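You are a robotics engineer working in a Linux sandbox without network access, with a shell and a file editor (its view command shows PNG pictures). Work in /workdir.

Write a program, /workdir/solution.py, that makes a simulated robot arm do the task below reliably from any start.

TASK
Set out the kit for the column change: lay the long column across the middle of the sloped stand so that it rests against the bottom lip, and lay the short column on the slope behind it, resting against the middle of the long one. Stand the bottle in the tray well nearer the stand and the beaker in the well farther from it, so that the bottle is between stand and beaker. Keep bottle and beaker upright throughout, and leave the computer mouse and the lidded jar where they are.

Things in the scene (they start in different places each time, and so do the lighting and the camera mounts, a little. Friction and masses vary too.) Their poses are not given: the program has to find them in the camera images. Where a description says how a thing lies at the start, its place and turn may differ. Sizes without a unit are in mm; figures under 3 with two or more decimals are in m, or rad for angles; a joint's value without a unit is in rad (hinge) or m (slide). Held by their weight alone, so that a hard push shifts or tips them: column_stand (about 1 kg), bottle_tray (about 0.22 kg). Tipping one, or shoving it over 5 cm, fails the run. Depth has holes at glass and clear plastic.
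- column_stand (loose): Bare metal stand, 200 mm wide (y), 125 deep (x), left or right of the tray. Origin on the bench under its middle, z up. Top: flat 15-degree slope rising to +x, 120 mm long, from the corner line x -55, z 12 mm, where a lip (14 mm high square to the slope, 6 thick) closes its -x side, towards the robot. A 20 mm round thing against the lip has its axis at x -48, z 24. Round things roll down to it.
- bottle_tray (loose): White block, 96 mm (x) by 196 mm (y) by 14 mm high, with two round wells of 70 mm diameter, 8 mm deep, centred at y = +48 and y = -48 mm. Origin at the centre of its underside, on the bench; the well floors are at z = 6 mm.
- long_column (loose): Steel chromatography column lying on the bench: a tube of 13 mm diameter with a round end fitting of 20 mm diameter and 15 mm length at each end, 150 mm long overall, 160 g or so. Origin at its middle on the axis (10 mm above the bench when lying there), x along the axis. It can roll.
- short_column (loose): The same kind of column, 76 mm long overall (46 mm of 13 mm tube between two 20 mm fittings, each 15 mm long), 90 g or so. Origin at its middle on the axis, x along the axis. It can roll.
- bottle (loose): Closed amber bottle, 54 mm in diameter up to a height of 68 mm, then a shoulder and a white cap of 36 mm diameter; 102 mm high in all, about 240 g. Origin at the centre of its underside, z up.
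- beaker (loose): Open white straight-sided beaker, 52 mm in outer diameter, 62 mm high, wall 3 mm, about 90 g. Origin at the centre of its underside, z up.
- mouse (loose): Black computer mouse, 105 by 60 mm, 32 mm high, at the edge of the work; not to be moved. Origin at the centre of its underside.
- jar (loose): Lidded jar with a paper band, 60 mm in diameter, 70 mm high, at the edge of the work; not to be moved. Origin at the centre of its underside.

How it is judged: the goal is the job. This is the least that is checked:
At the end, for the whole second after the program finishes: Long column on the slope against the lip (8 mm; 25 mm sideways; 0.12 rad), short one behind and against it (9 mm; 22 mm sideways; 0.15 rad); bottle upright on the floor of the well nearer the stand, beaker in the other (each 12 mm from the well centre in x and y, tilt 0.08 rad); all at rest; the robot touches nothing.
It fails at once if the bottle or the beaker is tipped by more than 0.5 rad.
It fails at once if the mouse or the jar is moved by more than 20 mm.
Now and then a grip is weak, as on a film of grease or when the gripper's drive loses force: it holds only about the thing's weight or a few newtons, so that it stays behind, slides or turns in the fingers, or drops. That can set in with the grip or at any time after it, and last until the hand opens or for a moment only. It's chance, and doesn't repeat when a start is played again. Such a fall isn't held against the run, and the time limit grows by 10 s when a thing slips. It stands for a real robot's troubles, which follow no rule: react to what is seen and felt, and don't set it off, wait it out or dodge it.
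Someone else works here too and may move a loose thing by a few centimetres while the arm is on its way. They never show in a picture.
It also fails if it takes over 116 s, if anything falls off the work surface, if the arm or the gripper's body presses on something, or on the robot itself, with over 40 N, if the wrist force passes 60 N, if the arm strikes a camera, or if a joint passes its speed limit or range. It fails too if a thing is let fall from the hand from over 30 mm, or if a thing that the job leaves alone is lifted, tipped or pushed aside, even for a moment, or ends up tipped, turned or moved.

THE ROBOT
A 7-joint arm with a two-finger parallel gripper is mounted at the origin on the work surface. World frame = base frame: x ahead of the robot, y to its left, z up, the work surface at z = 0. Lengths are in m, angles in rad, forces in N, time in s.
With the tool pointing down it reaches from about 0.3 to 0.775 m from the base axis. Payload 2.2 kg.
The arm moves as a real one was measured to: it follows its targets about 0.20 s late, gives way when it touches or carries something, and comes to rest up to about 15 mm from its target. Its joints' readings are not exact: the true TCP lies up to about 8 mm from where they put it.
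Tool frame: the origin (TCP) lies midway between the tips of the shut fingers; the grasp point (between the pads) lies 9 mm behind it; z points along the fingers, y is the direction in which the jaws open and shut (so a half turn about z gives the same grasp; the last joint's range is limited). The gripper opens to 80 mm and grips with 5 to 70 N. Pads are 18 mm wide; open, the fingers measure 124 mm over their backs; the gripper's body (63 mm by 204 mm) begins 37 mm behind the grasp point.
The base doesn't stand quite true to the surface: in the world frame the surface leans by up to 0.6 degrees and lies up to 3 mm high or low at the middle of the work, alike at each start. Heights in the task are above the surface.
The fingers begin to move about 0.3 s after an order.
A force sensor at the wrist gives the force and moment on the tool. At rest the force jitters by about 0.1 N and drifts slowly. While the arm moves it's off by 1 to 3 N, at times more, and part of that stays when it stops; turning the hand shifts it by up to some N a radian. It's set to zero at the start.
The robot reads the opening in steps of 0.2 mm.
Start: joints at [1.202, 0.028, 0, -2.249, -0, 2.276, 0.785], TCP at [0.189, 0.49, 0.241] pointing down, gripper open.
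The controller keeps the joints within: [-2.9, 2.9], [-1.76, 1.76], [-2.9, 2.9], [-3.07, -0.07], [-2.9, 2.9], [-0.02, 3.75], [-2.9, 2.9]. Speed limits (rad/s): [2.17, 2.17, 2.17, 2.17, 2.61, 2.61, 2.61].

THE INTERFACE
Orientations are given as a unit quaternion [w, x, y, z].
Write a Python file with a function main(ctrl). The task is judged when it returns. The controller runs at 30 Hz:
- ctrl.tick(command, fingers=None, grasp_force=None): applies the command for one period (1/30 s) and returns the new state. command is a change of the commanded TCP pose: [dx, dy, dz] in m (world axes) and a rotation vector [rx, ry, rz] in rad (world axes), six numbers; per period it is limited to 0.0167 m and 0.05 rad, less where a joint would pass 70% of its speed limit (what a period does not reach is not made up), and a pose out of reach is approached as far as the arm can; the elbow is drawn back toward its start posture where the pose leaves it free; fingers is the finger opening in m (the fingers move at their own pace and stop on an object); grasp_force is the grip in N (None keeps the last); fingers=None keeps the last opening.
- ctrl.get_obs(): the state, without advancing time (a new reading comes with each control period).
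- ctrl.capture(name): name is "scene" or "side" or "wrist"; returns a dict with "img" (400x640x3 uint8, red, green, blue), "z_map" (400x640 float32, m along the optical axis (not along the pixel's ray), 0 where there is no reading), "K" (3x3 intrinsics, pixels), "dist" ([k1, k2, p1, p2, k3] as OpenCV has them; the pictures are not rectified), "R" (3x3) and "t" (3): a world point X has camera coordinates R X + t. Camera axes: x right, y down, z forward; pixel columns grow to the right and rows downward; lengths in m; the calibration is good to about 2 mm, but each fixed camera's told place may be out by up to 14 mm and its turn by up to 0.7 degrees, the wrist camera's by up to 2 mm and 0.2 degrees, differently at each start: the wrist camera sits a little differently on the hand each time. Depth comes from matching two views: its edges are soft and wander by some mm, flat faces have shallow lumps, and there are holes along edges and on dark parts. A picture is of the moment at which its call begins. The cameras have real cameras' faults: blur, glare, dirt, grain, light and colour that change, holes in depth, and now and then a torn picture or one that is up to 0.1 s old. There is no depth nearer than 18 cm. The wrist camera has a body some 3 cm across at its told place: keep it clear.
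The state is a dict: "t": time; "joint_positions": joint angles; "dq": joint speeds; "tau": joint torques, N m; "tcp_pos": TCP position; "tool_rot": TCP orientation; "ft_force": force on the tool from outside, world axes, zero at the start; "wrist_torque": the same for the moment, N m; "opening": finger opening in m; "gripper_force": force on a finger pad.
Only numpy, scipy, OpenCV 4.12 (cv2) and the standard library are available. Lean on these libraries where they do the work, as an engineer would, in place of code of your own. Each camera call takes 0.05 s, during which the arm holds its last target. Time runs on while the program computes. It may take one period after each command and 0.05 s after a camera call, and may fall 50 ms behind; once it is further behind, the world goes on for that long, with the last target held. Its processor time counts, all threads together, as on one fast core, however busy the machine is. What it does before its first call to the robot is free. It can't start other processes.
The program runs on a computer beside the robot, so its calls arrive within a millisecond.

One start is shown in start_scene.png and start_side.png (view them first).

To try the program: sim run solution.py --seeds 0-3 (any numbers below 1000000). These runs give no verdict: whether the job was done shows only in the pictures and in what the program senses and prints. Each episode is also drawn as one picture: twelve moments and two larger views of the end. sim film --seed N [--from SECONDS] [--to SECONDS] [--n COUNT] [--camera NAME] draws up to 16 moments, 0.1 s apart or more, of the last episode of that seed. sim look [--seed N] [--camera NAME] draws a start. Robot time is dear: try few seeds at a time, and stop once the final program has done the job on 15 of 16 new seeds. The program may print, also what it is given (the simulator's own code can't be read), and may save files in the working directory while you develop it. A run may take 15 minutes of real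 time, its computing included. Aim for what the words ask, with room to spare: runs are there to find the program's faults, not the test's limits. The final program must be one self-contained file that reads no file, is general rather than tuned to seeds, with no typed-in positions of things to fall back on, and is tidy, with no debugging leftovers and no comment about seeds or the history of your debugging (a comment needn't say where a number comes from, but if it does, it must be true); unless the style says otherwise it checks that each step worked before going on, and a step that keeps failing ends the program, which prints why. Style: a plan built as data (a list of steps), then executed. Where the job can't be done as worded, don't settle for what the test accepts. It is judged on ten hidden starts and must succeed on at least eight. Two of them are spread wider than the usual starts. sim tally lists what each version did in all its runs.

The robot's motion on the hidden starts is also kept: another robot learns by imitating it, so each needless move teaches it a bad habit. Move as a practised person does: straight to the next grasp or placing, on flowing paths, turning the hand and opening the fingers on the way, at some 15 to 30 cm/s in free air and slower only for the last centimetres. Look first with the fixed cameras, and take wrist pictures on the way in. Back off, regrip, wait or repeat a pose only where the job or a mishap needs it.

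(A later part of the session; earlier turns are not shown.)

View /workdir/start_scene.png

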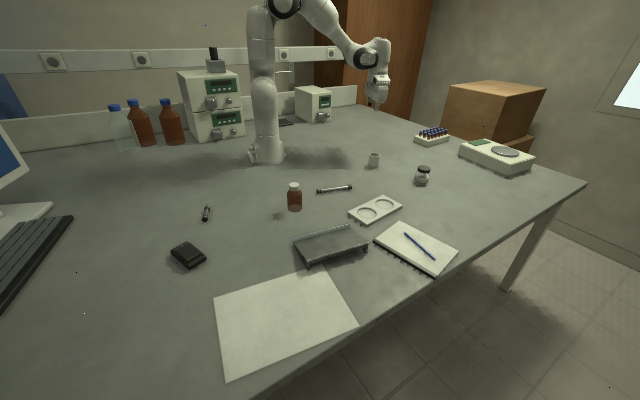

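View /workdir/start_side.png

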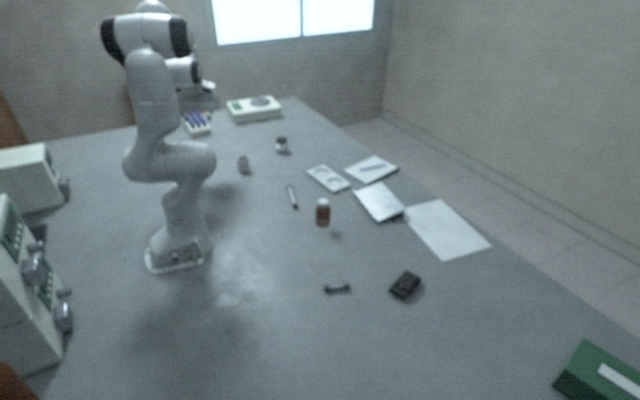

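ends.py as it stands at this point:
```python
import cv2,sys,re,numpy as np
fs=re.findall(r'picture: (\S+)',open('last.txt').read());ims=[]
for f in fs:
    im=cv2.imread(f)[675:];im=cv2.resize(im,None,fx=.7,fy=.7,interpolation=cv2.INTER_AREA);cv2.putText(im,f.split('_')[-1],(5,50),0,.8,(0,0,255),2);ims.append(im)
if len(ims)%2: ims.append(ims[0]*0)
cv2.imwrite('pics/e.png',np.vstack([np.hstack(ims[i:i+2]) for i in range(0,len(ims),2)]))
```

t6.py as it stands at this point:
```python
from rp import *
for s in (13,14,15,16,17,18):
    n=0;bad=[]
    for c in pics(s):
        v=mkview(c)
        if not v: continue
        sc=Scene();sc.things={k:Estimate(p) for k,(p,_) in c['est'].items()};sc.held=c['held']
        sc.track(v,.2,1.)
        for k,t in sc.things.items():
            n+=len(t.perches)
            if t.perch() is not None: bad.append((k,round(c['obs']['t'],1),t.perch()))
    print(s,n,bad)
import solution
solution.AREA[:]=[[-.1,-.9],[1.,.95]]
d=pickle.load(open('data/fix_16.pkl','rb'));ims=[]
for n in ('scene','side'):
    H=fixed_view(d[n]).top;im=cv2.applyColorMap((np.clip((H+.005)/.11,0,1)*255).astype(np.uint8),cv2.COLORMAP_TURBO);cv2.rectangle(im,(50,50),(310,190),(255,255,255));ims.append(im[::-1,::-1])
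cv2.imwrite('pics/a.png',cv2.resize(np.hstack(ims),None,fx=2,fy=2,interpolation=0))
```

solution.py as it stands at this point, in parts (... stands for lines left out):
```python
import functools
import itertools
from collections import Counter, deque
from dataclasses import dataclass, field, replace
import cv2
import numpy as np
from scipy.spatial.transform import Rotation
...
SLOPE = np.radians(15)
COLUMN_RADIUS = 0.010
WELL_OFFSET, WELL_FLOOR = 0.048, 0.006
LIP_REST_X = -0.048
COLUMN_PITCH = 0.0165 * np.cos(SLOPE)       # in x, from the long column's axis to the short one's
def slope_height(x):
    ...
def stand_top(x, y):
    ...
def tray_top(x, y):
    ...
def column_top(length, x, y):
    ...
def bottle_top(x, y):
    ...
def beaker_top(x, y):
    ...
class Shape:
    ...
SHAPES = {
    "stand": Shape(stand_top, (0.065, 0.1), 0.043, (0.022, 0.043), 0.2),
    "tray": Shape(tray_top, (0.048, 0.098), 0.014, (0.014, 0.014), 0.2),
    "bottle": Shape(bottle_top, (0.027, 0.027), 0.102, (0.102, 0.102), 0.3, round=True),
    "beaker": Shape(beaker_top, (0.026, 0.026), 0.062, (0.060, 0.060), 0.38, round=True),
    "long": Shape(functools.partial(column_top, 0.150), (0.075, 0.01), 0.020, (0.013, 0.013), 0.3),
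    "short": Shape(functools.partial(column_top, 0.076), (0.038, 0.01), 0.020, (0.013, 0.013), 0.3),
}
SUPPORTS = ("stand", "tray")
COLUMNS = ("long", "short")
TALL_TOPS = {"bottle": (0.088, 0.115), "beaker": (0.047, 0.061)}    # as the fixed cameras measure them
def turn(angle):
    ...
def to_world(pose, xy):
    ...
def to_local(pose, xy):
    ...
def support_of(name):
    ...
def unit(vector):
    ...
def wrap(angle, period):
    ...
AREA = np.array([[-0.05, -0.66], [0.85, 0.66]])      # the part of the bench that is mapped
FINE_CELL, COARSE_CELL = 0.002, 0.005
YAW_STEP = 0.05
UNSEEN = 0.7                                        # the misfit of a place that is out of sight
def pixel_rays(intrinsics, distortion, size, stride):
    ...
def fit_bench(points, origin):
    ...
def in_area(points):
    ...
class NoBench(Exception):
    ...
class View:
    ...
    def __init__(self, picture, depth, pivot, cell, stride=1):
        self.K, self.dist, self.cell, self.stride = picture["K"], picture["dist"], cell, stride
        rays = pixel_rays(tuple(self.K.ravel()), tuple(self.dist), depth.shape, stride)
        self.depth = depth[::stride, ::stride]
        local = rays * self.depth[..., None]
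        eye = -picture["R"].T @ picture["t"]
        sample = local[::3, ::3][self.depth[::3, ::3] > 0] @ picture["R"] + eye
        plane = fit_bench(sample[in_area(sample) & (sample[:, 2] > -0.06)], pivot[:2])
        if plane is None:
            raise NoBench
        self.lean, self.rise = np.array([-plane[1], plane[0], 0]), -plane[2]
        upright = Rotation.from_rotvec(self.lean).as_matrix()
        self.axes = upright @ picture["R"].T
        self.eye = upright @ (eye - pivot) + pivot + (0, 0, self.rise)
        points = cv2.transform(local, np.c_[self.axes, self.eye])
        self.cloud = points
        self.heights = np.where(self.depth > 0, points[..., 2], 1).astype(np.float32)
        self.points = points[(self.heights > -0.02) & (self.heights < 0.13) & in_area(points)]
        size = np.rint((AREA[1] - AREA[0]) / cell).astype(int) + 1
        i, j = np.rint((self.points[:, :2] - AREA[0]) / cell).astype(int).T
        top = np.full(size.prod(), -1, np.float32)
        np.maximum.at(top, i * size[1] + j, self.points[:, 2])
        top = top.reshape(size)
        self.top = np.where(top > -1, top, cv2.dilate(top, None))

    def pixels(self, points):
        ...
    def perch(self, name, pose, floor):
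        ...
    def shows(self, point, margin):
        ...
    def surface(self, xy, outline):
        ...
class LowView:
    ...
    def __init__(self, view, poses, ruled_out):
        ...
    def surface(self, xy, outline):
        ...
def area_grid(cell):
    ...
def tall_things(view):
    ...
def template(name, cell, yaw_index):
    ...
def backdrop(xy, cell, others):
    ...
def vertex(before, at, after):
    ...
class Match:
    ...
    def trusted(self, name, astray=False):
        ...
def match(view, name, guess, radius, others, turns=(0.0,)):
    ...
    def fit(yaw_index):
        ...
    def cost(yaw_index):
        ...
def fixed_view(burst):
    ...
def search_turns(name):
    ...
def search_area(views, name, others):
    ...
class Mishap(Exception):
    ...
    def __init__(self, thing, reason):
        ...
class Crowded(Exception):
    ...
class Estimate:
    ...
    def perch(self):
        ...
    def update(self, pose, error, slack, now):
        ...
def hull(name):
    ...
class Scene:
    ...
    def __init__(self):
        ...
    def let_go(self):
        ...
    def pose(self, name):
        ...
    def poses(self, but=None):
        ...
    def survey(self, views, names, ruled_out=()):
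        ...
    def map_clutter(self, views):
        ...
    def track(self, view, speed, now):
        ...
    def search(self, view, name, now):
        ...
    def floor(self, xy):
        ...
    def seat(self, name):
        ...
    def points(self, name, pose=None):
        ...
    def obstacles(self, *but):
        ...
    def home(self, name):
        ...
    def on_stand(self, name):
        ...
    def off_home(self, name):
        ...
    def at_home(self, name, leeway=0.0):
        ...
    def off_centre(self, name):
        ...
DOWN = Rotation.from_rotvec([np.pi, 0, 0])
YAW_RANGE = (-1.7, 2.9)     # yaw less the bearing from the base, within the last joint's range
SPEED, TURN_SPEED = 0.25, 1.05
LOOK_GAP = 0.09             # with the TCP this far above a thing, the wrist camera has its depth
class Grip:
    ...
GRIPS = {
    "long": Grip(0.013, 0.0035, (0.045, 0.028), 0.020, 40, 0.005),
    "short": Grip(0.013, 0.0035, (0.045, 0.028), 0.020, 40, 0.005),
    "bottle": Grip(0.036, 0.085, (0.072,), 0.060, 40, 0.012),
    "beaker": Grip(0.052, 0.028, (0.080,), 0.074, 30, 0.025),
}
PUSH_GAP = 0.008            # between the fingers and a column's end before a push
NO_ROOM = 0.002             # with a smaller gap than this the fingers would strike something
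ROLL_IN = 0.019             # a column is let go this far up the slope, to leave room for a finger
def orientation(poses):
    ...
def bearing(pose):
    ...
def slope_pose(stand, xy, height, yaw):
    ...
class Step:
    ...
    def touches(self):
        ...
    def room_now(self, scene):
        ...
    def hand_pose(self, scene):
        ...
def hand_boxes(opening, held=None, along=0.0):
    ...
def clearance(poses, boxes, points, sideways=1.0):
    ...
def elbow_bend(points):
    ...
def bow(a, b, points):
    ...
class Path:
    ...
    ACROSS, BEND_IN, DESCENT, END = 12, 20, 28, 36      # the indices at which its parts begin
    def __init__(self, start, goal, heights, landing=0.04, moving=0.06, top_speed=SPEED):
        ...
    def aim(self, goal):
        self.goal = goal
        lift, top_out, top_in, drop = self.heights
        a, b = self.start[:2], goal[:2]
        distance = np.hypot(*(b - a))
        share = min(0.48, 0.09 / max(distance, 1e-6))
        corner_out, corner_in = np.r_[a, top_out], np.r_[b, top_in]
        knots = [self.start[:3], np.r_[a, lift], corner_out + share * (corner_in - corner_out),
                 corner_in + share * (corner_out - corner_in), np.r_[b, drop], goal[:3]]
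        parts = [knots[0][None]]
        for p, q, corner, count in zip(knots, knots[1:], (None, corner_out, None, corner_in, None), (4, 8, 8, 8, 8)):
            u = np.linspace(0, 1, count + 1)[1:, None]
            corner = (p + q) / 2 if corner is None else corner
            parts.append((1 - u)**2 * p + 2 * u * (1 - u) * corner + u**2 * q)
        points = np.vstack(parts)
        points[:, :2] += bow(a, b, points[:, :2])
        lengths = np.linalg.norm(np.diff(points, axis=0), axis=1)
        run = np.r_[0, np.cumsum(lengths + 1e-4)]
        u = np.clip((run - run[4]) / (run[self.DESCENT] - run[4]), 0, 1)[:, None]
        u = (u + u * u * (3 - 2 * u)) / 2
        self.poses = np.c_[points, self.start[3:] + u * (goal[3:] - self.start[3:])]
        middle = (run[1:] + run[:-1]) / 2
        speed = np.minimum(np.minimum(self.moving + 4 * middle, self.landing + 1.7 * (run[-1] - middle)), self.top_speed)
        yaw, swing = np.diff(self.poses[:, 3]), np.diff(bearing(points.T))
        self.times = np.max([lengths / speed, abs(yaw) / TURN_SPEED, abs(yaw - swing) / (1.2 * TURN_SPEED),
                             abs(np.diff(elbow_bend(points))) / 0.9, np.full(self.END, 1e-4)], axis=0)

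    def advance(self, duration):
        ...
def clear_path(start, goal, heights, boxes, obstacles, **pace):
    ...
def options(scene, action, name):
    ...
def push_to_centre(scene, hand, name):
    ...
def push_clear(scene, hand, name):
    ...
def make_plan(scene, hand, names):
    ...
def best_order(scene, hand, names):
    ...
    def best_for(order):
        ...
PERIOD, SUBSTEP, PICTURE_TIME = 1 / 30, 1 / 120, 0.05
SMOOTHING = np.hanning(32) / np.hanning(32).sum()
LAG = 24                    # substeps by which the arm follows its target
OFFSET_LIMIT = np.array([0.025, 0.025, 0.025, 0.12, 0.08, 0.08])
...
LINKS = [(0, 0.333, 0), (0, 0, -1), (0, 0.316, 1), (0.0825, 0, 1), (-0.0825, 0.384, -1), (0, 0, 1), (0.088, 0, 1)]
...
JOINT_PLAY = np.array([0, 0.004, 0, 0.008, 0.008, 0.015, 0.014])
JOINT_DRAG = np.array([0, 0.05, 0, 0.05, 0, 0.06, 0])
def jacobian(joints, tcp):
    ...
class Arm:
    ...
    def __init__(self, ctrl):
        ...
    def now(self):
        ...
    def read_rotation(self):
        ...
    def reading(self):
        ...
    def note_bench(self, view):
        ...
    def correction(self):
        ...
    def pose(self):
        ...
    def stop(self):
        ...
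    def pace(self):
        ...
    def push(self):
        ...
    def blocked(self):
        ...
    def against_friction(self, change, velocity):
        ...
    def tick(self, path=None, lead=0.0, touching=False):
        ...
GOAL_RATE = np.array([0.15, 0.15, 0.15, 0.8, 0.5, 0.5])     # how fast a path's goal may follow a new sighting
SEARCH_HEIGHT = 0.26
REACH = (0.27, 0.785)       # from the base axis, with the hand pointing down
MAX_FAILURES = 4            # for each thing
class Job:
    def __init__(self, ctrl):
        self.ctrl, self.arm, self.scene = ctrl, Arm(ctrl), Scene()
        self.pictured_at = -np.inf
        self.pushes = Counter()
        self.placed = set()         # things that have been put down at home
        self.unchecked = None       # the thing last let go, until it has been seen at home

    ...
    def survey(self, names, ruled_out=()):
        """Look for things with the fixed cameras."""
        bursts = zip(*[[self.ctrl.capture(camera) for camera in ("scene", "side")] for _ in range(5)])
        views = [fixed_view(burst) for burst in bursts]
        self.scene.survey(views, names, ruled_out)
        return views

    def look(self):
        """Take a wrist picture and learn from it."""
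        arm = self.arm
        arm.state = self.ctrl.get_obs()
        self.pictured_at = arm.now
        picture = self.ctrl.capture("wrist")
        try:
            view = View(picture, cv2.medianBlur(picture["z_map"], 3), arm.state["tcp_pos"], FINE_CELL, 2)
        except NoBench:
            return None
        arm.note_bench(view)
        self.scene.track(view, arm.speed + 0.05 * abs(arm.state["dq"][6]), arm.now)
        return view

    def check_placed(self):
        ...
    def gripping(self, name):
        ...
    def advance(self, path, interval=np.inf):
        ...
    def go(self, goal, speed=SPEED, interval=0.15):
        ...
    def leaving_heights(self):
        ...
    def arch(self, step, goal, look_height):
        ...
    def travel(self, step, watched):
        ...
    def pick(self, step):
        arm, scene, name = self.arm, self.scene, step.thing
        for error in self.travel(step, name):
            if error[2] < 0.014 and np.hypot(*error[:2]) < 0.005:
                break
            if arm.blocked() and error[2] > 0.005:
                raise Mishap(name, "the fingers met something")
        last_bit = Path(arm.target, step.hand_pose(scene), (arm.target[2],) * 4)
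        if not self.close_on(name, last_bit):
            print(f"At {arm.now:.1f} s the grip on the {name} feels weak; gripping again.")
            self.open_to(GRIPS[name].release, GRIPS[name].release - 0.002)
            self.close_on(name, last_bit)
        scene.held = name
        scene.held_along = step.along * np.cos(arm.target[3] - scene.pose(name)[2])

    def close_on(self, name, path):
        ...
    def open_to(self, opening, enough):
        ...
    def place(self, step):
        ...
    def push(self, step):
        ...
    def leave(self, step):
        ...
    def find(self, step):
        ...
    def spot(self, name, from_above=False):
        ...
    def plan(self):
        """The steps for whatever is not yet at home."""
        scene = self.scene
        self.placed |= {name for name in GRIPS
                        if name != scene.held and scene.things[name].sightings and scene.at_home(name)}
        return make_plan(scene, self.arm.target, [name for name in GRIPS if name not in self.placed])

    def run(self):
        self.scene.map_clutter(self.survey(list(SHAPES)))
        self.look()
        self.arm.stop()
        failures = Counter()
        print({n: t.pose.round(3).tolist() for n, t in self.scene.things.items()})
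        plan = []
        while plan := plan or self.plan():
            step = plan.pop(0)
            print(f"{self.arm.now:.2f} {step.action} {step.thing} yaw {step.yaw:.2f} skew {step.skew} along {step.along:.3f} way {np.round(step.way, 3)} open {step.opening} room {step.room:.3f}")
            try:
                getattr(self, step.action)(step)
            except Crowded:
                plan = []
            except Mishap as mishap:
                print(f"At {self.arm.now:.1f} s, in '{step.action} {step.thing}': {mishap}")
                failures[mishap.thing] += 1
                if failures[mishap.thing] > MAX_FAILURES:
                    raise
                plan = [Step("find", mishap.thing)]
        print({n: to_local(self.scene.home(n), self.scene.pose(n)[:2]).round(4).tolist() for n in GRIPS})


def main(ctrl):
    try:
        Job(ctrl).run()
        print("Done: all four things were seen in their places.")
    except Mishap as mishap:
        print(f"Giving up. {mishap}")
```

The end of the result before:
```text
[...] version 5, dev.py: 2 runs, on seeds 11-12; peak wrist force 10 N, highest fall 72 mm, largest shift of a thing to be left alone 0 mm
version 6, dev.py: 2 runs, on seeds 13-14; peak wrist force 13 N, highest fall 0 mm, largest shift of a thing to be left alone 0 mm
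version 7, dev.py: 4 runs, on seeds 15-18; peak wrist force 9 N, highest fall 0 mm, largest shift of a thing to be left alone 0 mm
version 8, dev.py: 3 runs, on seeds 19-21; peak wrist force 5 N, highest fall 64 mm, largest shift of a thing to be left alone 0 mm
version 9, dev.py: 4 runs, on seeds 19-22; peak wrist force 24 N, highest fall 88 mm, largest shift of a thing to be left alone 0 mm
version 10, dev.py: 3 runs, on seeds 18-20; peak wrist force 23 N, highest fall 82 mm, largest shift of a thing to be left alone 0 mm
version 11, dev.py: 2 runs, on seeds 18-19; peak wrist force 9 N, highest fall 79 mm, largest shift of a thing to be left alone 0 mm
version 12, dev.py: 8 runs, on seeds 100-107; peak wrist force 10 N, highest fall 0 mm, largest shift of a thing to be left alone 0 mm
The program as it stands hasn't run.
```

```bash
cd /workdir && cp solution.py solution_pre_tidy.py && python3 - <<'P'
s=open('solution.py').read()
def rep(a,b):
    global s
    assert s.count(a)==1,(s.count(a),a)
    s=s.replace(a,b)
s='''"""Set out the kit for a column change: two columns on the sloped stand, bottle and beaker in the tray.

The fixed cameras find the things, by fitting their known shapes to height maps. From that a plan is
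built, a list of steps (make_plan), and executed (Job.run). Wrist pictures taken on the way steer each
step to where things really are, and confirm each thing once it has been let go. After a mishap the
thing is looked for and the rest is planned anew; if that keeps happening, the program says why and ends.
"""

'''+s
rep('''        print({n: t.pose.round(3).tolist() for n, t in self.scene.things.items()})
''','')
rep('''            print(f"{self.arm.now:.2f} {step.action} {step.thing} yaw {step.yaw:.2f} skew {step.skew} along {step.along:.3f} way {np.round(step.way, 3)} open {step.opening} room {step.room:.3f}")
''','')
rep('''        print({n: to_local(self.scene.home(n), self.scene.pose(n)[:2]).round(4).tolist() for n in GRIPS})
''','')
rep('''        views = [fixed_view(burst) for burst in bursts]
        self.scene.survey(views, names, ruled_out)
        return views
''','''        try:
            views = [fixed_view(burst) for burst in bursts]
        except NoBench:
            raise Mishap(names[0], "the fixed cameras do not show the bench") from None
        self.scene.survey(views, names, ruled_out)
        return views

    def first_look(self):
        """Find all the things, and the bench under the hand, before moving."""
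        while True:
            try:
                self.scene.map_clutter(self.survey(list(SHAPES)))
                break
            except Mishap as mishap:
                self.note_failure("first look", mishap)
        self.look()
        self.arm.stop()
''')
rep('''        self.pushes = Counter()
''','''        self.pushes, self.failures = Counter(), Counter()
''')
rep('''    def run(self):
        self.scene.map_clutter(self.survey(list(SHAPES)))
        self.look()
        self.arm.stop()
        failures = Counter()
''','''    def note_failure(self, during, mishap):
        """Report a mishap, and end the job if the same thing keeps failing."""
        print(f"At {self.arm.now:.1f} s, in '{during}': {mishap}")
        self.failures[mishap.thing] += 1
        if self.failures[mishap.thing] > MAX_FAILURES:
            raise mishap

    def run(self):
        self.first_look()
''')
rep('''                print(f"At {self.arm.now:.1f} s, in '{step.action} {step.thing}': {mishap}")
                failures[mishap.thing] += 1
                if failures[mishap.thing] > MAX_FAILURES:
                    raise
''','''                self.note_failure(f"{step.action} {step.thing}", mishap)
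''')
rep('''        if not self.close_on(name, last_bit):
            print(f"At {arm.now:.1f} s the grip on the {name} feels weak; gripping again.")
            self.open_to(GRIPS[name].release, GRIPS[name].release - 0.002)
            self.close_on(name, last_bit)
''','''        while not self.close_on(name, last_bit):
            self.open_to(GRIPS[name].release, GRIPS[name].release - 0.002)
            self.note_failure(f"pick {name}", Mishap(name, "the grip is weak"))
''')
rep('''        self.cloud = points
        self.heights''','''        self.cloud = points
        self.heights''')
rep('''        print("Done: all four things were seen in their places.")
    except Mishap as mishap:
        print(f"Giving up. {mishap}")''','''    except Mishap as mishap:
        print(f"Giving up. {mishap}")
    else:
        print("Done: all four things were seen in their places.")''')
open('solution.py','w').write(s)
P
python3 -m pyflakes solution.py 2>&1 | head; awk 'length>120{print FILENAME": "FNR": "length}' solution.py; grep -n "print(" solution.py; python3 - <<'P'
import ast,re
s=open('/workdir/solution.py').read()
t=ast.parse(s)
names=set()
for n in ast.walk(t):
    if isinstance(n,(ast.FunctionDef,ast.ClassDef)): names.add(n.name)
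    if isinstance(n,ast.Name) and isinstance(n.ctx,ast.Store): names.add(n.id)
    if isinstance(n,ast.Attribute) and isinstance(n.ctx,ast.Store): names.add(n.attr)
    if isinstance(n,ast.arg): names.add(n.arg)
print([n for n in names if len(re.findall(r'\b'+n+r'\b',s))<2])
P
```

```text
solution.py: 759: 121
1321:        print(f"At {self.arm.now:.1f} s, in '{during}': {mishap}")
1344:        print(f"Giving up. {mishap}")
1346:        print("Done: all four things were seen in their places.")
['main']
```

```bash
cd /workdir && python3 - <<'P'
s=open('solution.py').read()
a='''        speed = np.minimum(np.minimum(self.moving + 4 * middle, self.landing + 1.7 * (run[-1] - middle)), self.top_speed)
'''
b='''        speed = np.minimum(self.moving + 4 * middle, self.landing + 1.7 * (run[-1] - middle)).clip(max=self.top_speed)
'''
assert a in s
open('solution.py','w').write(s.replace(a,b))
P
sim run solution.py --seeds 200-203 > last.txt; cat last.txt; python3 ends.py
```

```text
seed 200: ran (42.21 s, 0.53 s of it while the program computed)
  peaks (forces smoothed over 0.04 s; joint_speed as a share of its limit): {'wrist_N': 5.06, 'joint_speed': 0.52}
  printed:
    At 24.9 s, in 'pick short': short: is not to be seen where it was
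    Done: all four things were seen in their places.
seed 201: ran (30.97 s, 0.43 s of it while the program computed)
  peaks (forces smoothed over 0.04 s; joint_speed as a share of its limit): {'wrist_N': 8.55, 'joint_speed': 0.42}
  printed:
    Done: all four things were seen in their places.
seed 202: ran (35.18 s, 0.48 s of it while the program computed)
  peaks (forces smoothed over 0.04 s; joint_speed as a share of its limit): {'wrist_N': 7.8, 'joint_speed': 0.37}
  printed:
    Done: all four things were seen in their places.
seed 203: ran (31.02 s, 0.47 s of it while the program computed)
  peaks (forces smoothed over 0.04 s; joint_speed as a share of its limit): {'wrist_N': 7.9, 'joint_speed': 0.45}; upsets: ['long_column was moved 23 mm at 5.1 s']
  printed:
    Done: all four things were seen in their places.
seed 200 drawn, picture: /workdir/pics/film_55_200.png
seed 201 drawn, picture: /workdir/pics/film_55_201.png
seed 202 drawn, picture: /workdir/pics/film_55_202.png
seed 203 drawn, picture: /workdir/pics/film_55_203.png
4 run
```

View /workdir/pics/e.png

View /workdir/pics/film_55_200.png

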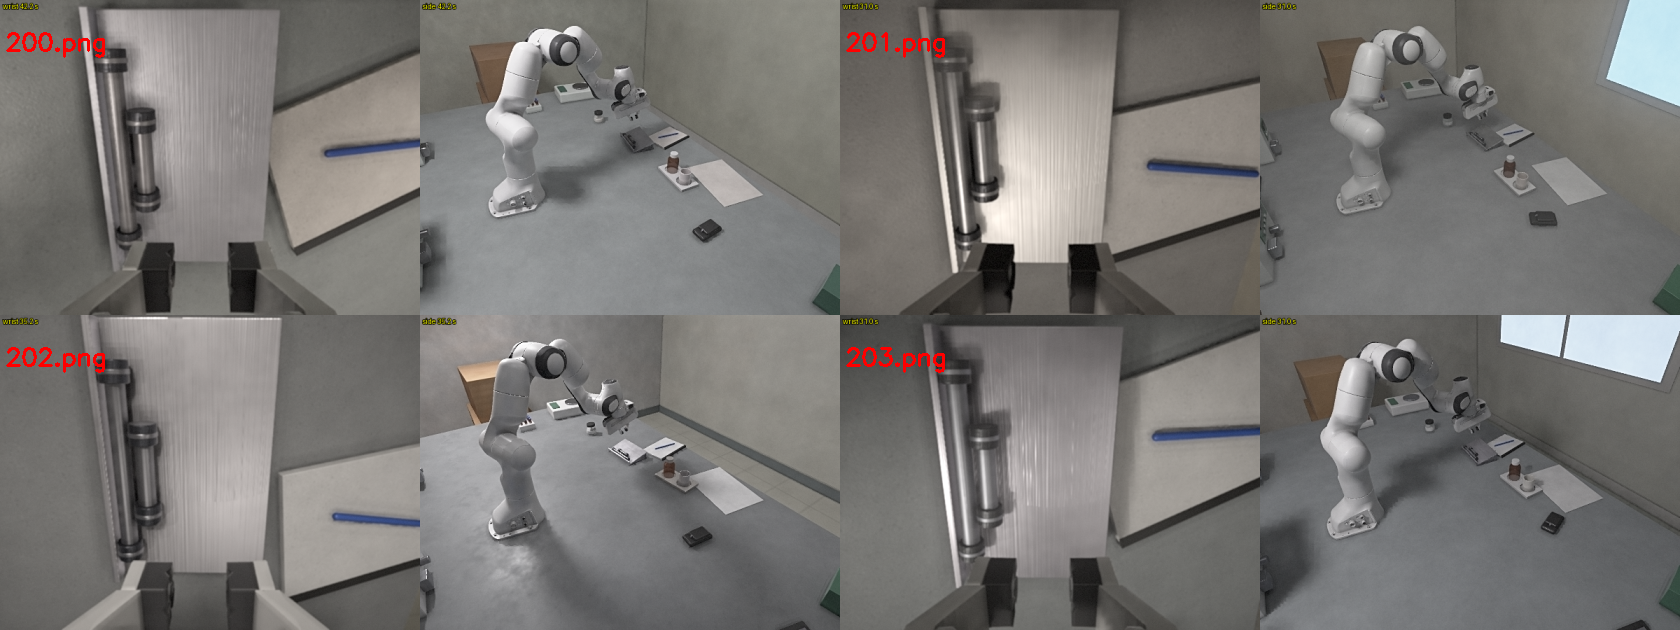

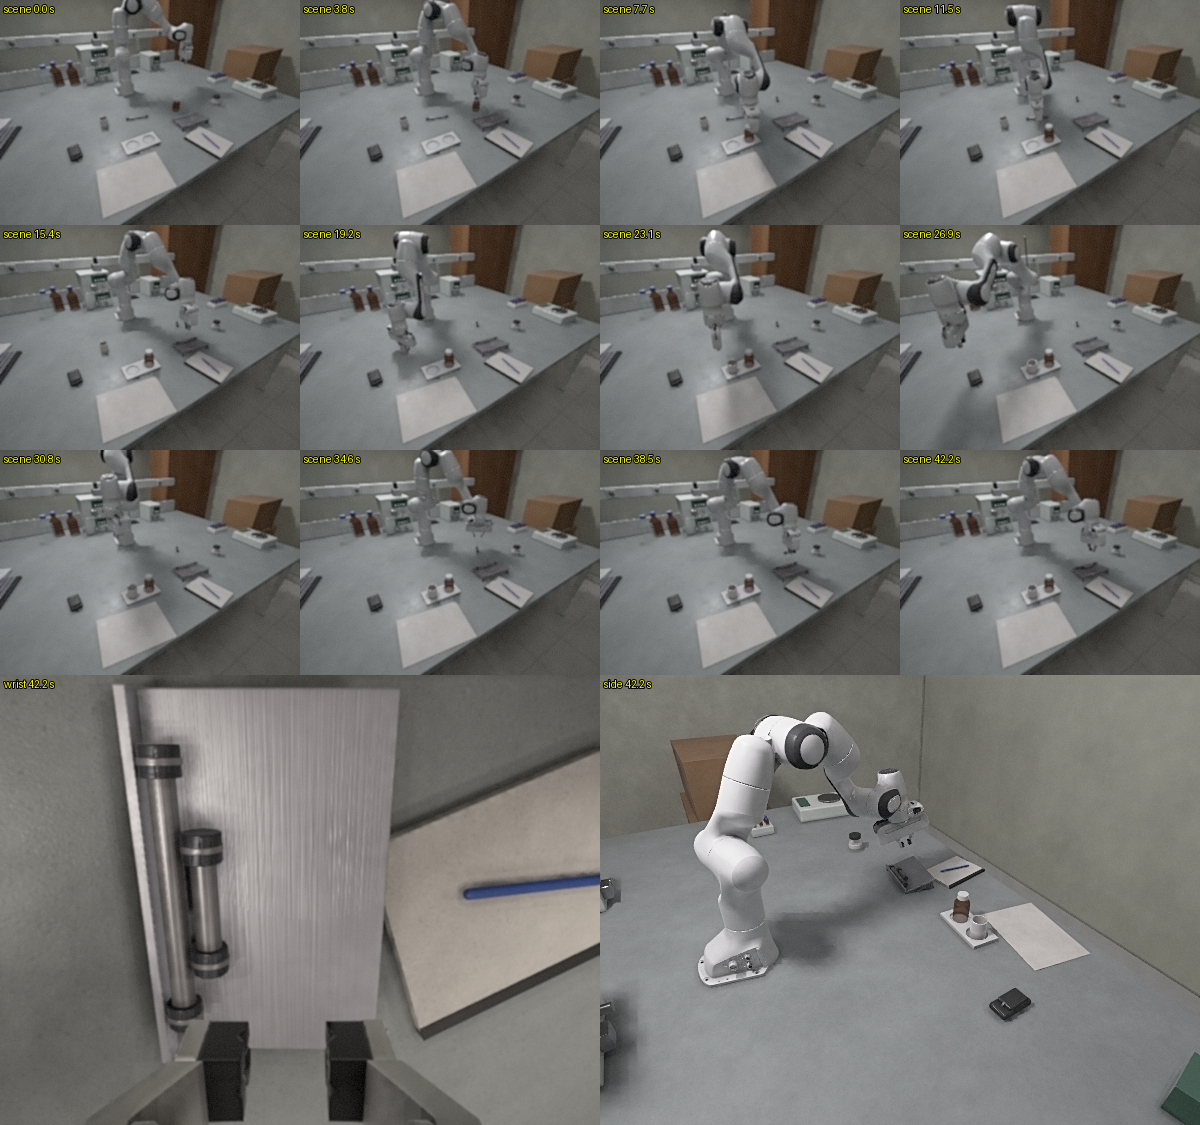

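```bash
cd /workdir && cat probe2.py; cat t3.py; cat t4.py; ls data | head -60
```

```text
import pickle,time
def main(ctrl):
    d={'scene':[],'side':[]}
    for _ in range(5):
        for n in d: d[n].append(ctrl.capture(n))
    f='data/f_%d.pkl'%time.time_ns()
    pickle.dump(d,open(f,'wb')); print(f)
from solution import *
import glob,pickle,time,sys
np.set_printoptions(precision=3,suppress=True,linewidth=200)
ims=[]
for f in sorted(glob.glob('data/fix_*')):
    d=pickle.load(open(f,'rb'));t=time.process_time()
    m=[fixed_view(d[n]) for n in ('scene','side')]
    P=[{},{}];line=f[9:11]
    for n in SUPPORTS:
        r=search_area(m,n,P)
        for p,x in zip(P,r): p[n]=x.pose
        line+=' %s %.2f %.2f'%(n[:2],r[0].misfit,r[1].misfit)
    line+=' (%.2f %.2f)'%tuple(x.misfit for x in search_area(m,'tray',[dict(stand=p['stand'],long=p['tray']+(0,0,1.57),short=p['tray']+(.03,0,1.57),bottle=p['tray']+(-.03,0,0)) for p in P]))
    for v in m: line+=' | '+' '.join('%.0f'%(t[1]*1000) for t in sorted(tall_things(v),key=lambda t:t[1]))
    L=[LowView(v,p,()) for v,p in zip(m,P)];O=[{},{}]
    for n in ('long','short','short'):
        r=search_area(L,n,O if n not in O[0] else [dict(o,long=o['long']) for o in O])
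        line+=' %s %.2f %.2f'%(n[:2],r[0].misfit,r[1].misfit)
        if n not in O[0]:
            line+=str((r[0].pose-r[1].pose).round(2))
            for p,o,x in zip(P,O,r): o[n]=p[n]=x.pose
    print(line,'%.2f'%(time.process_time()-t))
from solution import *
import glob,pickle,time
np.set_printoptions(precision=3,suppress=True,linewidth=200)
for f in sorted(glob.glob('data/fix_*')):
    d=pickle.load(open(f,'rb'));t=time.process_time()
    v=[fixed_view(d[n]) for n in ('scene','side')]
    s=Scene(); miss=s.survey(v,list(SHAPES)); s.map_clutter(v); t1=time.process_time()
    plan=make_plan(s,np.array([.189,.49,.24,1.2,0,0]),list(GRIPS)); t2=time.process_time()
    print(f,miss,len(s.clutter),'%.2f %.2f'%(t1-t,t2-t1),' '.join('%s:%.1f%s'%(p.thing[:2],p.yaw,'*'*(p.skew!=0)+'n'*(p.opening==.028)) for p in plan[:-1]))
fix_10.pkl
fix_11.pkl
fix_12.pkl
fix_13.pkl
fix_14.pkl
fix_15.pkl
fix_16.pkl
fix_17.pkl
fix_18.pkl
fix_19.pkl
fix_20.pkl
fix_21.pkl
fix_22.pkl
fix_23.pkl
fix_24.pkl
fix_25.pkl
p0_1799213994727359413.pkl
p1_1799214175050902850
p1_1799214175996608247
p1_1799214175998972189
s100
s101
s102
s103
s104
s105
s106
s107
```

```bash
cd /workdir && sim run probe2.py --seeds 200 > p.txt; cat p.txt; mv $(grep -o 'data/f_[0-9]*.pkl' p.txt) data/fix_200.pkl
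python3 - <<'P'
import pickle,glob,os
for d in sorted(glob.glob('data/s1[0-9][0-9]')):
    ps=[pickle.load(open(f,'rb')) for f in sorted(glob.glob(d+'/p0*.pkl'))[:10]]
    pickle.dump({n:[p for p in ps if p['name']==n] for n in('scene','side')},open('data/fix_%s.pkl'%d[6:],'wb'))
P
cat > t5.py <<'P'
from solution import *
import glob,pickle,time,sys
np.set_printoptions(precision=3,suppress=True,linewidth=200)
for f in sorted(glob.glob('data/fix_*')):
    d=pickle.load(open(f,'rb'))
    m=[fixed_view(d[n]) for n in ('scene','side')]
    P=[{},{}];line=f[9:-4]
    for n in SUPPORTS:
        r=search_area(m,n,P)
        for p,x in zip(P,r): p[n]=x.pose
    L=[LowView(v,p,()) for v,p in zip(m,P)];O=[{},{}]
    print(line)
    for n in ('long','short'):
        places=[match(v,n,np.r_[AREA.mean(0),0],0.6,o,search_turns(n)) for v,o in zip(L,O)]
        for pl in places:
            r=[match(v,n,pl.pose,0.04,o) for v,o in zip(L,O)]
            print('  ',n,pl.pose,' '.join('%.2f/%.2f'%(x.misfit,x.seen) for x in r),'sum %.2f'%sum(x.misfit for x in r), 'd',(r[0].pose-r[1].pose))
        r=search_area(L,n,O)
        for o,x in zip(O,r): o[n]=x.pose
P
python3 t5.py
```

```text
seed 200: ran (1.8 s)
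  peaks (forces smoothed over 0.04 s; joint_speed as a share of its limit): {'wrist_N': 0.03, 'joint_speed': 0.0}
  printed:
    data/f_1799217133251094679.pkl
1 run
10
   long [ 0.484  0.28  -1.551] 0.26/0.99 0.30/1.00 sum 0.55 d [ 0.007 -0.006 -0.009]
   long [ 0.477  0.286 -1.543] 0.26/0.99 0.30/1.00 sum 0.55 d [ 0.007 -0.006 -0.009]
   short [ 0.541 -0.108 -1.408] 0.29/1.00 0.34/0.93 sum 0.63 d [ 0.002 -0.002 -0.035]
   short [ 0.539 -0.105 -1.373] 0.29/1.00 0.34/0.93 sum 0.63 d [ 0.002 -0.002 -0.035]
100
   long [ 0.444  0.003 -1.495] 0.28/1.00 0.34/1.00 sum 0.62 d [ 0.018  0.013 -0.051]
   long [ 0.426 -0.011 -1.444] 0.28/1.00 0.34/1.00 sum 0.62 d [ 0.018  0.013 -0.051]
   short [ 0.393  0.349 -0.457] 0.30/0.99 0.37/1.00 sum 0.67 d [0.022 0.012 0.029]
   short [ 0.371  0.336 -0.487] 0.30/0.99 0.37/1.00 sum 0.67 d [0.022 0.012 0.029]
101
   long [ 0.414 -0.395  1.536] 0.24/0.99 0.28/1.00 sum 0.53 d [ 0.015  0.002 -0.018]
   long [ 0.399 -0.397  1.554] 0.24/0.99 0.28/1.00 sum 0.53 d [ 0.015  0.002 -0.018]
   short [ 0.488 -0.042 -0.612] 0.29/1.00 0.31/0.97 sum 0.60 d [0.012 0.004 0.008]
   short [ 0.476 -0.045 -0.619] 0.29/1.00 0.31/0.97 sum 0.60 d [0.012 0.004 0.008]
102
   long [ 0.43   0.188 -1.347] 0.27/0.84 0.35/0.97 sum 0.62 d [-0.002 -0.01   0.024]
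   long [ 0.432  0.198 -1.372] 0.27/0.84 0.35/0.97 sum 0.62 d [-0.002 -0.01   0.024]
   short [ 0.425 -0.206 -0.878] 0.27/1.00 0.30/0.82 sum 0.57 d [-0.007  0.002 -0.041]
   short [ 0.432 -0.208 -0.837] 0.27/1.00 0.30/0.82 sum 0.57 d [-0.007  0.002 -0.041]
103
   long [0.537 0.02  1.553] 0.27/0.97 0.29/0.91 sum 0.56 d [ 0.003 -0.019  0.021]
   long [0.533 0.039 1.532] 0.27/0.97 0.29/0.91 sum 0.56 d [ 0.003 -0.019  0.021]
   short [ 0.359  0.33  -1.016] 0.28/1.00 0.32/1.00 sum 0.60 d [ 0.003 -0.015  0.01 ]
   short [ 0.356  0.345 -1.025] 0.28/1.00 0.32/1.00 sum 0.60 d [ 0.003 -0.015  0.01 ]
104
   long [ 0.408 -0.136 -1.413] 0.26/0.97 0.34/0.99 sum 0.60 d [ 0.01  -0.002 -0.055]
   long [ 0.398 -0.133 -1.358] 0.26/0.97 0.34/0.99 sum 0.60 d [ 0.01  -0.002 -0.055]
   short [0.5   0.157 1.411] 0.27/1.00 0.25/1.00 sum 0.52 d [0.009 0.003 0.048]
   short [0.49  0.155 1.363] 0.27/1.00 0.25/1.00 sum 0.52 d [0.009 0.003 0.048]
105
   long [ 0.445 -0.025  1.366] 0.31/0.99 0.29/1.00 sum 0.60 d [-0.006  0.003 -0.006]
   long [ 0.451 -0.029  1.372] 0.31/0.99 0.29/1.00 sum 0.60 d [-0.006  0.003 -0.006]
   short [ 0.316 -0.382 -0.059] 0.31/1.00 0.26/1.00 sum 0.57 d [-0.007  0.004  0.072]
   short [ 0.323 -0.386 -0.131] 0.31/1.00 0.26/1.00 sum 0.57 d [-0.007  0.004  0.072]
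106
   long [ 0.506 -0.202 -1.233] 0.28/0.93 0.33/0.72 sum 0.61 d [ 0.001 -0.008  0.026]
   long [ 0.505 -0.194 -1.259] 0.28/0.93 0.33/0.72 sum 0.61 d [ 0.001 -0.008  0.026]
   short [ 0.532  0.014 -1.584] 0.27/0.92 0.33/0.73 sum 0.60 d [ 0.003 -0.015 -0.015]
   short [0.528 0.03  1.558] 0.27/0.92 0.33/0.75 sum 0.60 d [ 0.004 -0.016  0.002]
107
   long [ 0.401 -0.284  1.253] 0.24/1.00 0.34/0.98 sum 0.57 d [ 0.026 -0.009 -0.011]
   long [ 0.375 -0.275  1.264] 0.24/1.00 0.34/0.98 sum 0.57 d [ 0.026 -0.009 -0.011]
   short [ 0.405  0.222 -0.113] 0.37/0.62 0.63/0.97 sum 1.00 d [ 0.021 -0.003  0.106]
   short [0.385 0.242 0.632] 0.41/0.52 0.27/0.99 sum 0.69 d [ 0.02  -0.015 -0.407]
11
   long [ 0.492 -0.025 -1.489] 0.31/0.95 0.30/0.99 sum 0.61 d [ 0.003 -0.004 -0.025]
   long [ 0.49  -0.021 -1.465] 0.31/0.95 0.30/0.99 sum 0.61 d [ 0.003 -0.004 -0.025]
   short [ 0.388 -0.421 -0.598] 0.29/0.93 0.27/0.95 sum 0.56 d [-0.007 -0.005 -0.017]
   short [ 0.395 -0.416 -0.581] 0.29/0.93 0.27/0.95 sum 0.56 d [-0.007 -0.005 -0.017]
12
   long [0.483 0.081 1.265] 0.29/1.00 0.32/0.99 sum 0.60 d [ 0.014 -0.013 -0.051]
   long [0.469 0.094 1.316] 0.29/1.00 0.32/0.99 sum 0.60 d [ 0.014 -0.013 -0.051]
   short [ 0.432 -0.18   0.684] 0.27/1.00 0.30/1.00 sum 0.57 d [ 0.012 -0.007 -0.051]
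   short [ 0.419 -0.173  0.734] 0.27/1.00 0.30/1.00 sum 0.57 d [ 0.012 -0.007 -0.051]
13
   long [0.427 0.156 1.299] 0.30/0.89 0.38/0.89 sum 0.67 d [-0.002  0.013 -0.015]
   long [ 0.5   -0.049  1.151] 0.51/1.00 0.36/0.93 sum 0.88 d [-0.025 -0.036  0.068]
   short [ 0.481 -0.069  1.179] 0.28/1.00 0.28/1.00 sum 0.56 d [-0.009  0.003 -0.019]
   short [ 0.49  -0.072  1.198] 0.28/1.00 0.28/1.00 sum 0.56 d [-0.009  0.003 -0.019]
14
   long [ 0.436  0.126 -1.491] 0.28/0.95 0.29/1.00 sum 0.57 d [ 0.001 -0.001 -0.026]
   long [ 0.435  0.127 -1.465] 0.28/0.95 0.29/1.00 sum 0.57 d [ 0.001 -0.001 -0.026]
   short [0.356 0.377 0.643] 0.38/1.00 0.38/0.95 sum 0.76 d [-0.007 -0.005 -0.353]
   short [0.363 0.382 0.996] 0.38/0.98 0.38/0.95 sum 0.76 d [-0.007 -0.005 -0.203]
15
   long [ 0.468 -0.158 -1.545] 0.30/0.88 0.30/1.00 sum 0.60 d [-0.003 -0.01  -0.018]
   long [ 0.471 -0.148 -1.527] 0.30/0.88 0.30/1.00 sum 0.60 d [-0.003 -0.01  -0.018]
   short [ 0.377 -0.36  -1.466] 0.29/1.00 0.24/0.99 sum 0.53 d [-0.003 -0.004 -0.121]
   short [ 0.38  -0.356 -1.345] 0.29/1.00 0.24/0.99 sum 0.53 d [-0.003 -0.004 -0.121]
16
   long [ 0.396 -0.415  1.365] 0.27/0.99 0.28/0.99 sum 0.54 d [0.006 0.012 0.028]
   long [ 0.39  -0.427  1.338] 0.27/0.99 0.28/0.99 sum 0.54 d [0.006 0.012 0.028]
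   short [0.436 0.345 1.005] 0.42/0.93 0.48/1.00 sum 0.90 d [ 0.018 -0.002  0.218]
   short [0.418 0.347 0.688] 0.47/0.85 0.47/1.00 sum 0.94 d [ 0.014 -0.002  0.023]
17
   long [0.471 0.089 1.283] 0.30/0.96 0.40/0.90 sum 0.70 d [ 0.008 -0.008  0.006]
   long [0.463 0.097 1.278] 0.30/0.96 0.40/0.90 sum 0.70 d [ 0.008 -0.008  0.006]
   short [ 0.388 -0.205  0.012] 0.23/0.98 0.47/0.22 sum 0.70 d [ 0.006 -0.005 -0.05 ]
   short [ 0.386 -0.211  0.484] 0.25/0.95 0.47/0.23 sum 0.72 d [ 0.002  0.006 -0.409]
18
   long [ 0.526 -0.006 -1.273] 0.27/0.96 0.33/0.92 sum 0.60 d [ 0.006  0.008 -0.029]
   long [ 0.52  -0.014 -1.244] 0.27/0.96 0.33/0.92 sum 0.60 d [ 0.006  0.008 -0.029]
   short [ 0.489  0.14  -1.423] 0.38/0.95 0.27/0.86 sum 0.65 d [ 0.014 -0.008 -0.058]
   short [ 0.475  0.149 -1.365] 0.38/0.95 0.27/0.86 sum 0.65 d [ 0.014 -0.008 -0.058]
19
   long [0.453 0.224 1.484] 0.46/0.33 0.39/0.91 sum 0.85 d [-0.005 -0.007 -0.053]
   long [0.458 0.231 1.537] 0.46/0.33 0.39/0.91 sum 0.85 d [-0.005 -0.007 -0.053]
   short [ 0.52  -0.036  1.352] 0.36/0.87 0.31/1.00 sum 0.66 d [-0.001 -0.     0.229]
   short [ 0.52  -0.035  1.123] 0.38/0.76 0.31/1.00 sum 0.69 d [-0.004 -0.004  0.017]
20
   long [ 0.534 -0.128  1.393] 0.25/0.98 0.33/0.98 sum 0.58 d [ 0.004 -0.001 -0.119]
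   long [ 0.53  -0.127  1.513] 0.25/0.98 0.33/0.98 sum 0.58 d [ 0.004 -0.001 -0.119]
   short [0.414 0.28  0.188] 0.36/0.98 0.39/0.99 sum 0.75 d [ 0.009  0.003 -0.078]
   short [0.405 0.277 0.266] 0.36/0.98 0.39/0.99 sum 0.75 d [ 0.009  0.003 -0.078]
200
   long [ 0.421 -0.107  1.261] 0.26/0.99 0.33/1.00 sum 0.59 d [-0.004 -0.013  0.02 ]
   long [ 0.424 -0.094  1.24 ] 0.26/0.99 0.33/1.00 sum 0.59 d [-0.004 -0.013  0.02 ]
   short [ 0.024  0.528 -0.971] 0.57/1.00 0.70/0.00 sum 1.27 d [0.039 0.031 0.029]
   short [ 0.485 -0.524 -1.526] 0.69/0.27 0.38/0.52 sum 1.08 d [-0.003 -0.01  -0.099]
21
   long [ 0.42   0.149 -1.242] 0.29/0.95 0.28/0.99 sum 0.57 d [-0.005  0.003  0.001]
   long [ 0.425  0.146 -1.243] 0.29/0.95 0.28/0.99 sum 0.57 d [-0.005  0.003  0.001]
   short [0.35  0.438 1.536] 0.44/1.00 0.36/0.68 sum 0.80 d [-0.009 -0.007  0.12 ]
   short [0.358 0.445 1.416] 0.44/1.00 0.36/0.68 sum 0.80 d [-0.008 -0.008  0.048]
22
   long [ 0.395  0.366 -1.568] 0.34/0.93 0.27/0.94 sum 0.61 d [-0.     0.012  0.07 ]
   long [0.395 0.353 1.508] 0.34/0.93 0.26/0.94 sum 0.61 d [-0.     0.013  0.076]
   short [ 0.448 -0.144  0.524] 0.27/0.90 0.31/0.86 sum 0.58 d [0.002 0.015 0.032]
   short [ 0.446 -0.159  0.492] 0.27/0.90 0.31/0.86 sum 0.58 d [0.002 0.015 0.032]
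23
   long [0.297 0.369 1.27 ] 0.33/0.84 0.38/0.97 sum 0.71 d [ 0.017  0.009 -0.003]
   long [0.28  0.36  1.273] 0.33/0.84 0.38/0.97 sum 0.71 d [ 0.017  0.009 -0.003]
   short [ 0.384 -0.239 -0.539] 0.30/0.82 0.24/1.00 sum 0.54 d [ 0.003  0.009 -0.013]
   short [ 0.381 -0.249 -0.526] 0.30/0.82 0.24/1.00 sum 0.54 d [ 0.003  0.009 -0.013]
24
   long [ 0.318 -0.332 -1.248] 0.32/0.97 0.28/1.00 sum 0.59 d [ 0.011  0.009 -0.001]
   long [ 0.306 -0.341 -1.247] 0.32/0.97 0.28/1.00 sum 0.59 d [ 0.011  0.009 -0.001]
   short [0.297 0.379 0.305] 0.36/0.99 0.45/1.00 sum 0.81 d [ 0.01   0.012 -0.064]
   short [0.319 0.389 1.106] 0.48/1.00 0.45/0.84 sum 0.93 d [-0.021 -0.008 -0.325]
25
   long [0.491 0.231 1.459] 0.23/0.94 0.28/0.97 sum 0.51 d [-0.008 -0.005  0.033]
   long [0.499 0.235 1.426] 0.23/0.94 0.28/0.97 sum 0.51 d [-0.008 -0.005  0.033]
   short [ 0.537 -0.059  1.418] 0.28/0.93 0.23/1.00 sum 0.51 d [-0.005 -0.002 -0.051]
   short [ 0.542 -0.057  1.469] 0.28/0.93 0.23/1.00 sum 0.51 d [-0.005 -0.002 -0.051]
```

```bash
cd /workdir && cat > t6.py <<'P'
from solution import *
import pickle,sys
rows=[]
for s in sys.argv[1:]:
    d=pickle.load(open('data/fix_%s.pkl'%s,'rb'))
    m=[fixed_view(d[n]) for n in ('scene','side')]
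    P=[{},{}]
    for n in SUPPORTS:
        r=search_area(m,n,P)
        for p,x in zip(P,r): p[n]=x.pose
    L=[LowView(v,p,()) for v,p in zip(m,P)]
    xy=area_grid(0.0025)
    row=[];row2=[]
    for n,l,v in zip(('scene','side'),L,m):
        h,k=l.surface(xy,np.full(xy.shape[:2],0.013))
        im=cv2.applyColorMap(np.uint8(np.clip(h/0.025,0,1)*255),cv2.COLORMAP_JET);im[~k]=0
        row.append(im[::-1,::-1])
        img=np.mean([p['img'] for p in d[n]],0).astype(np.uint8)[...,::-1].copy()
        row2.append(cv2.remap(img,*v.pixels(np.dstack([xy,np.full(xy.shape[:2],0.013)])),cv2.INTER_LINEAR)[::-1,::-1])
    rows+= [np.hstack(row),np.hstack(row2)]
cv2.imwrite('pics/b.png',cv2.resize(np.vstack(rows),None,fx=1.5,fy=1.5))
P
python3 t6.py 200
```

View /workdir/pics/b.png

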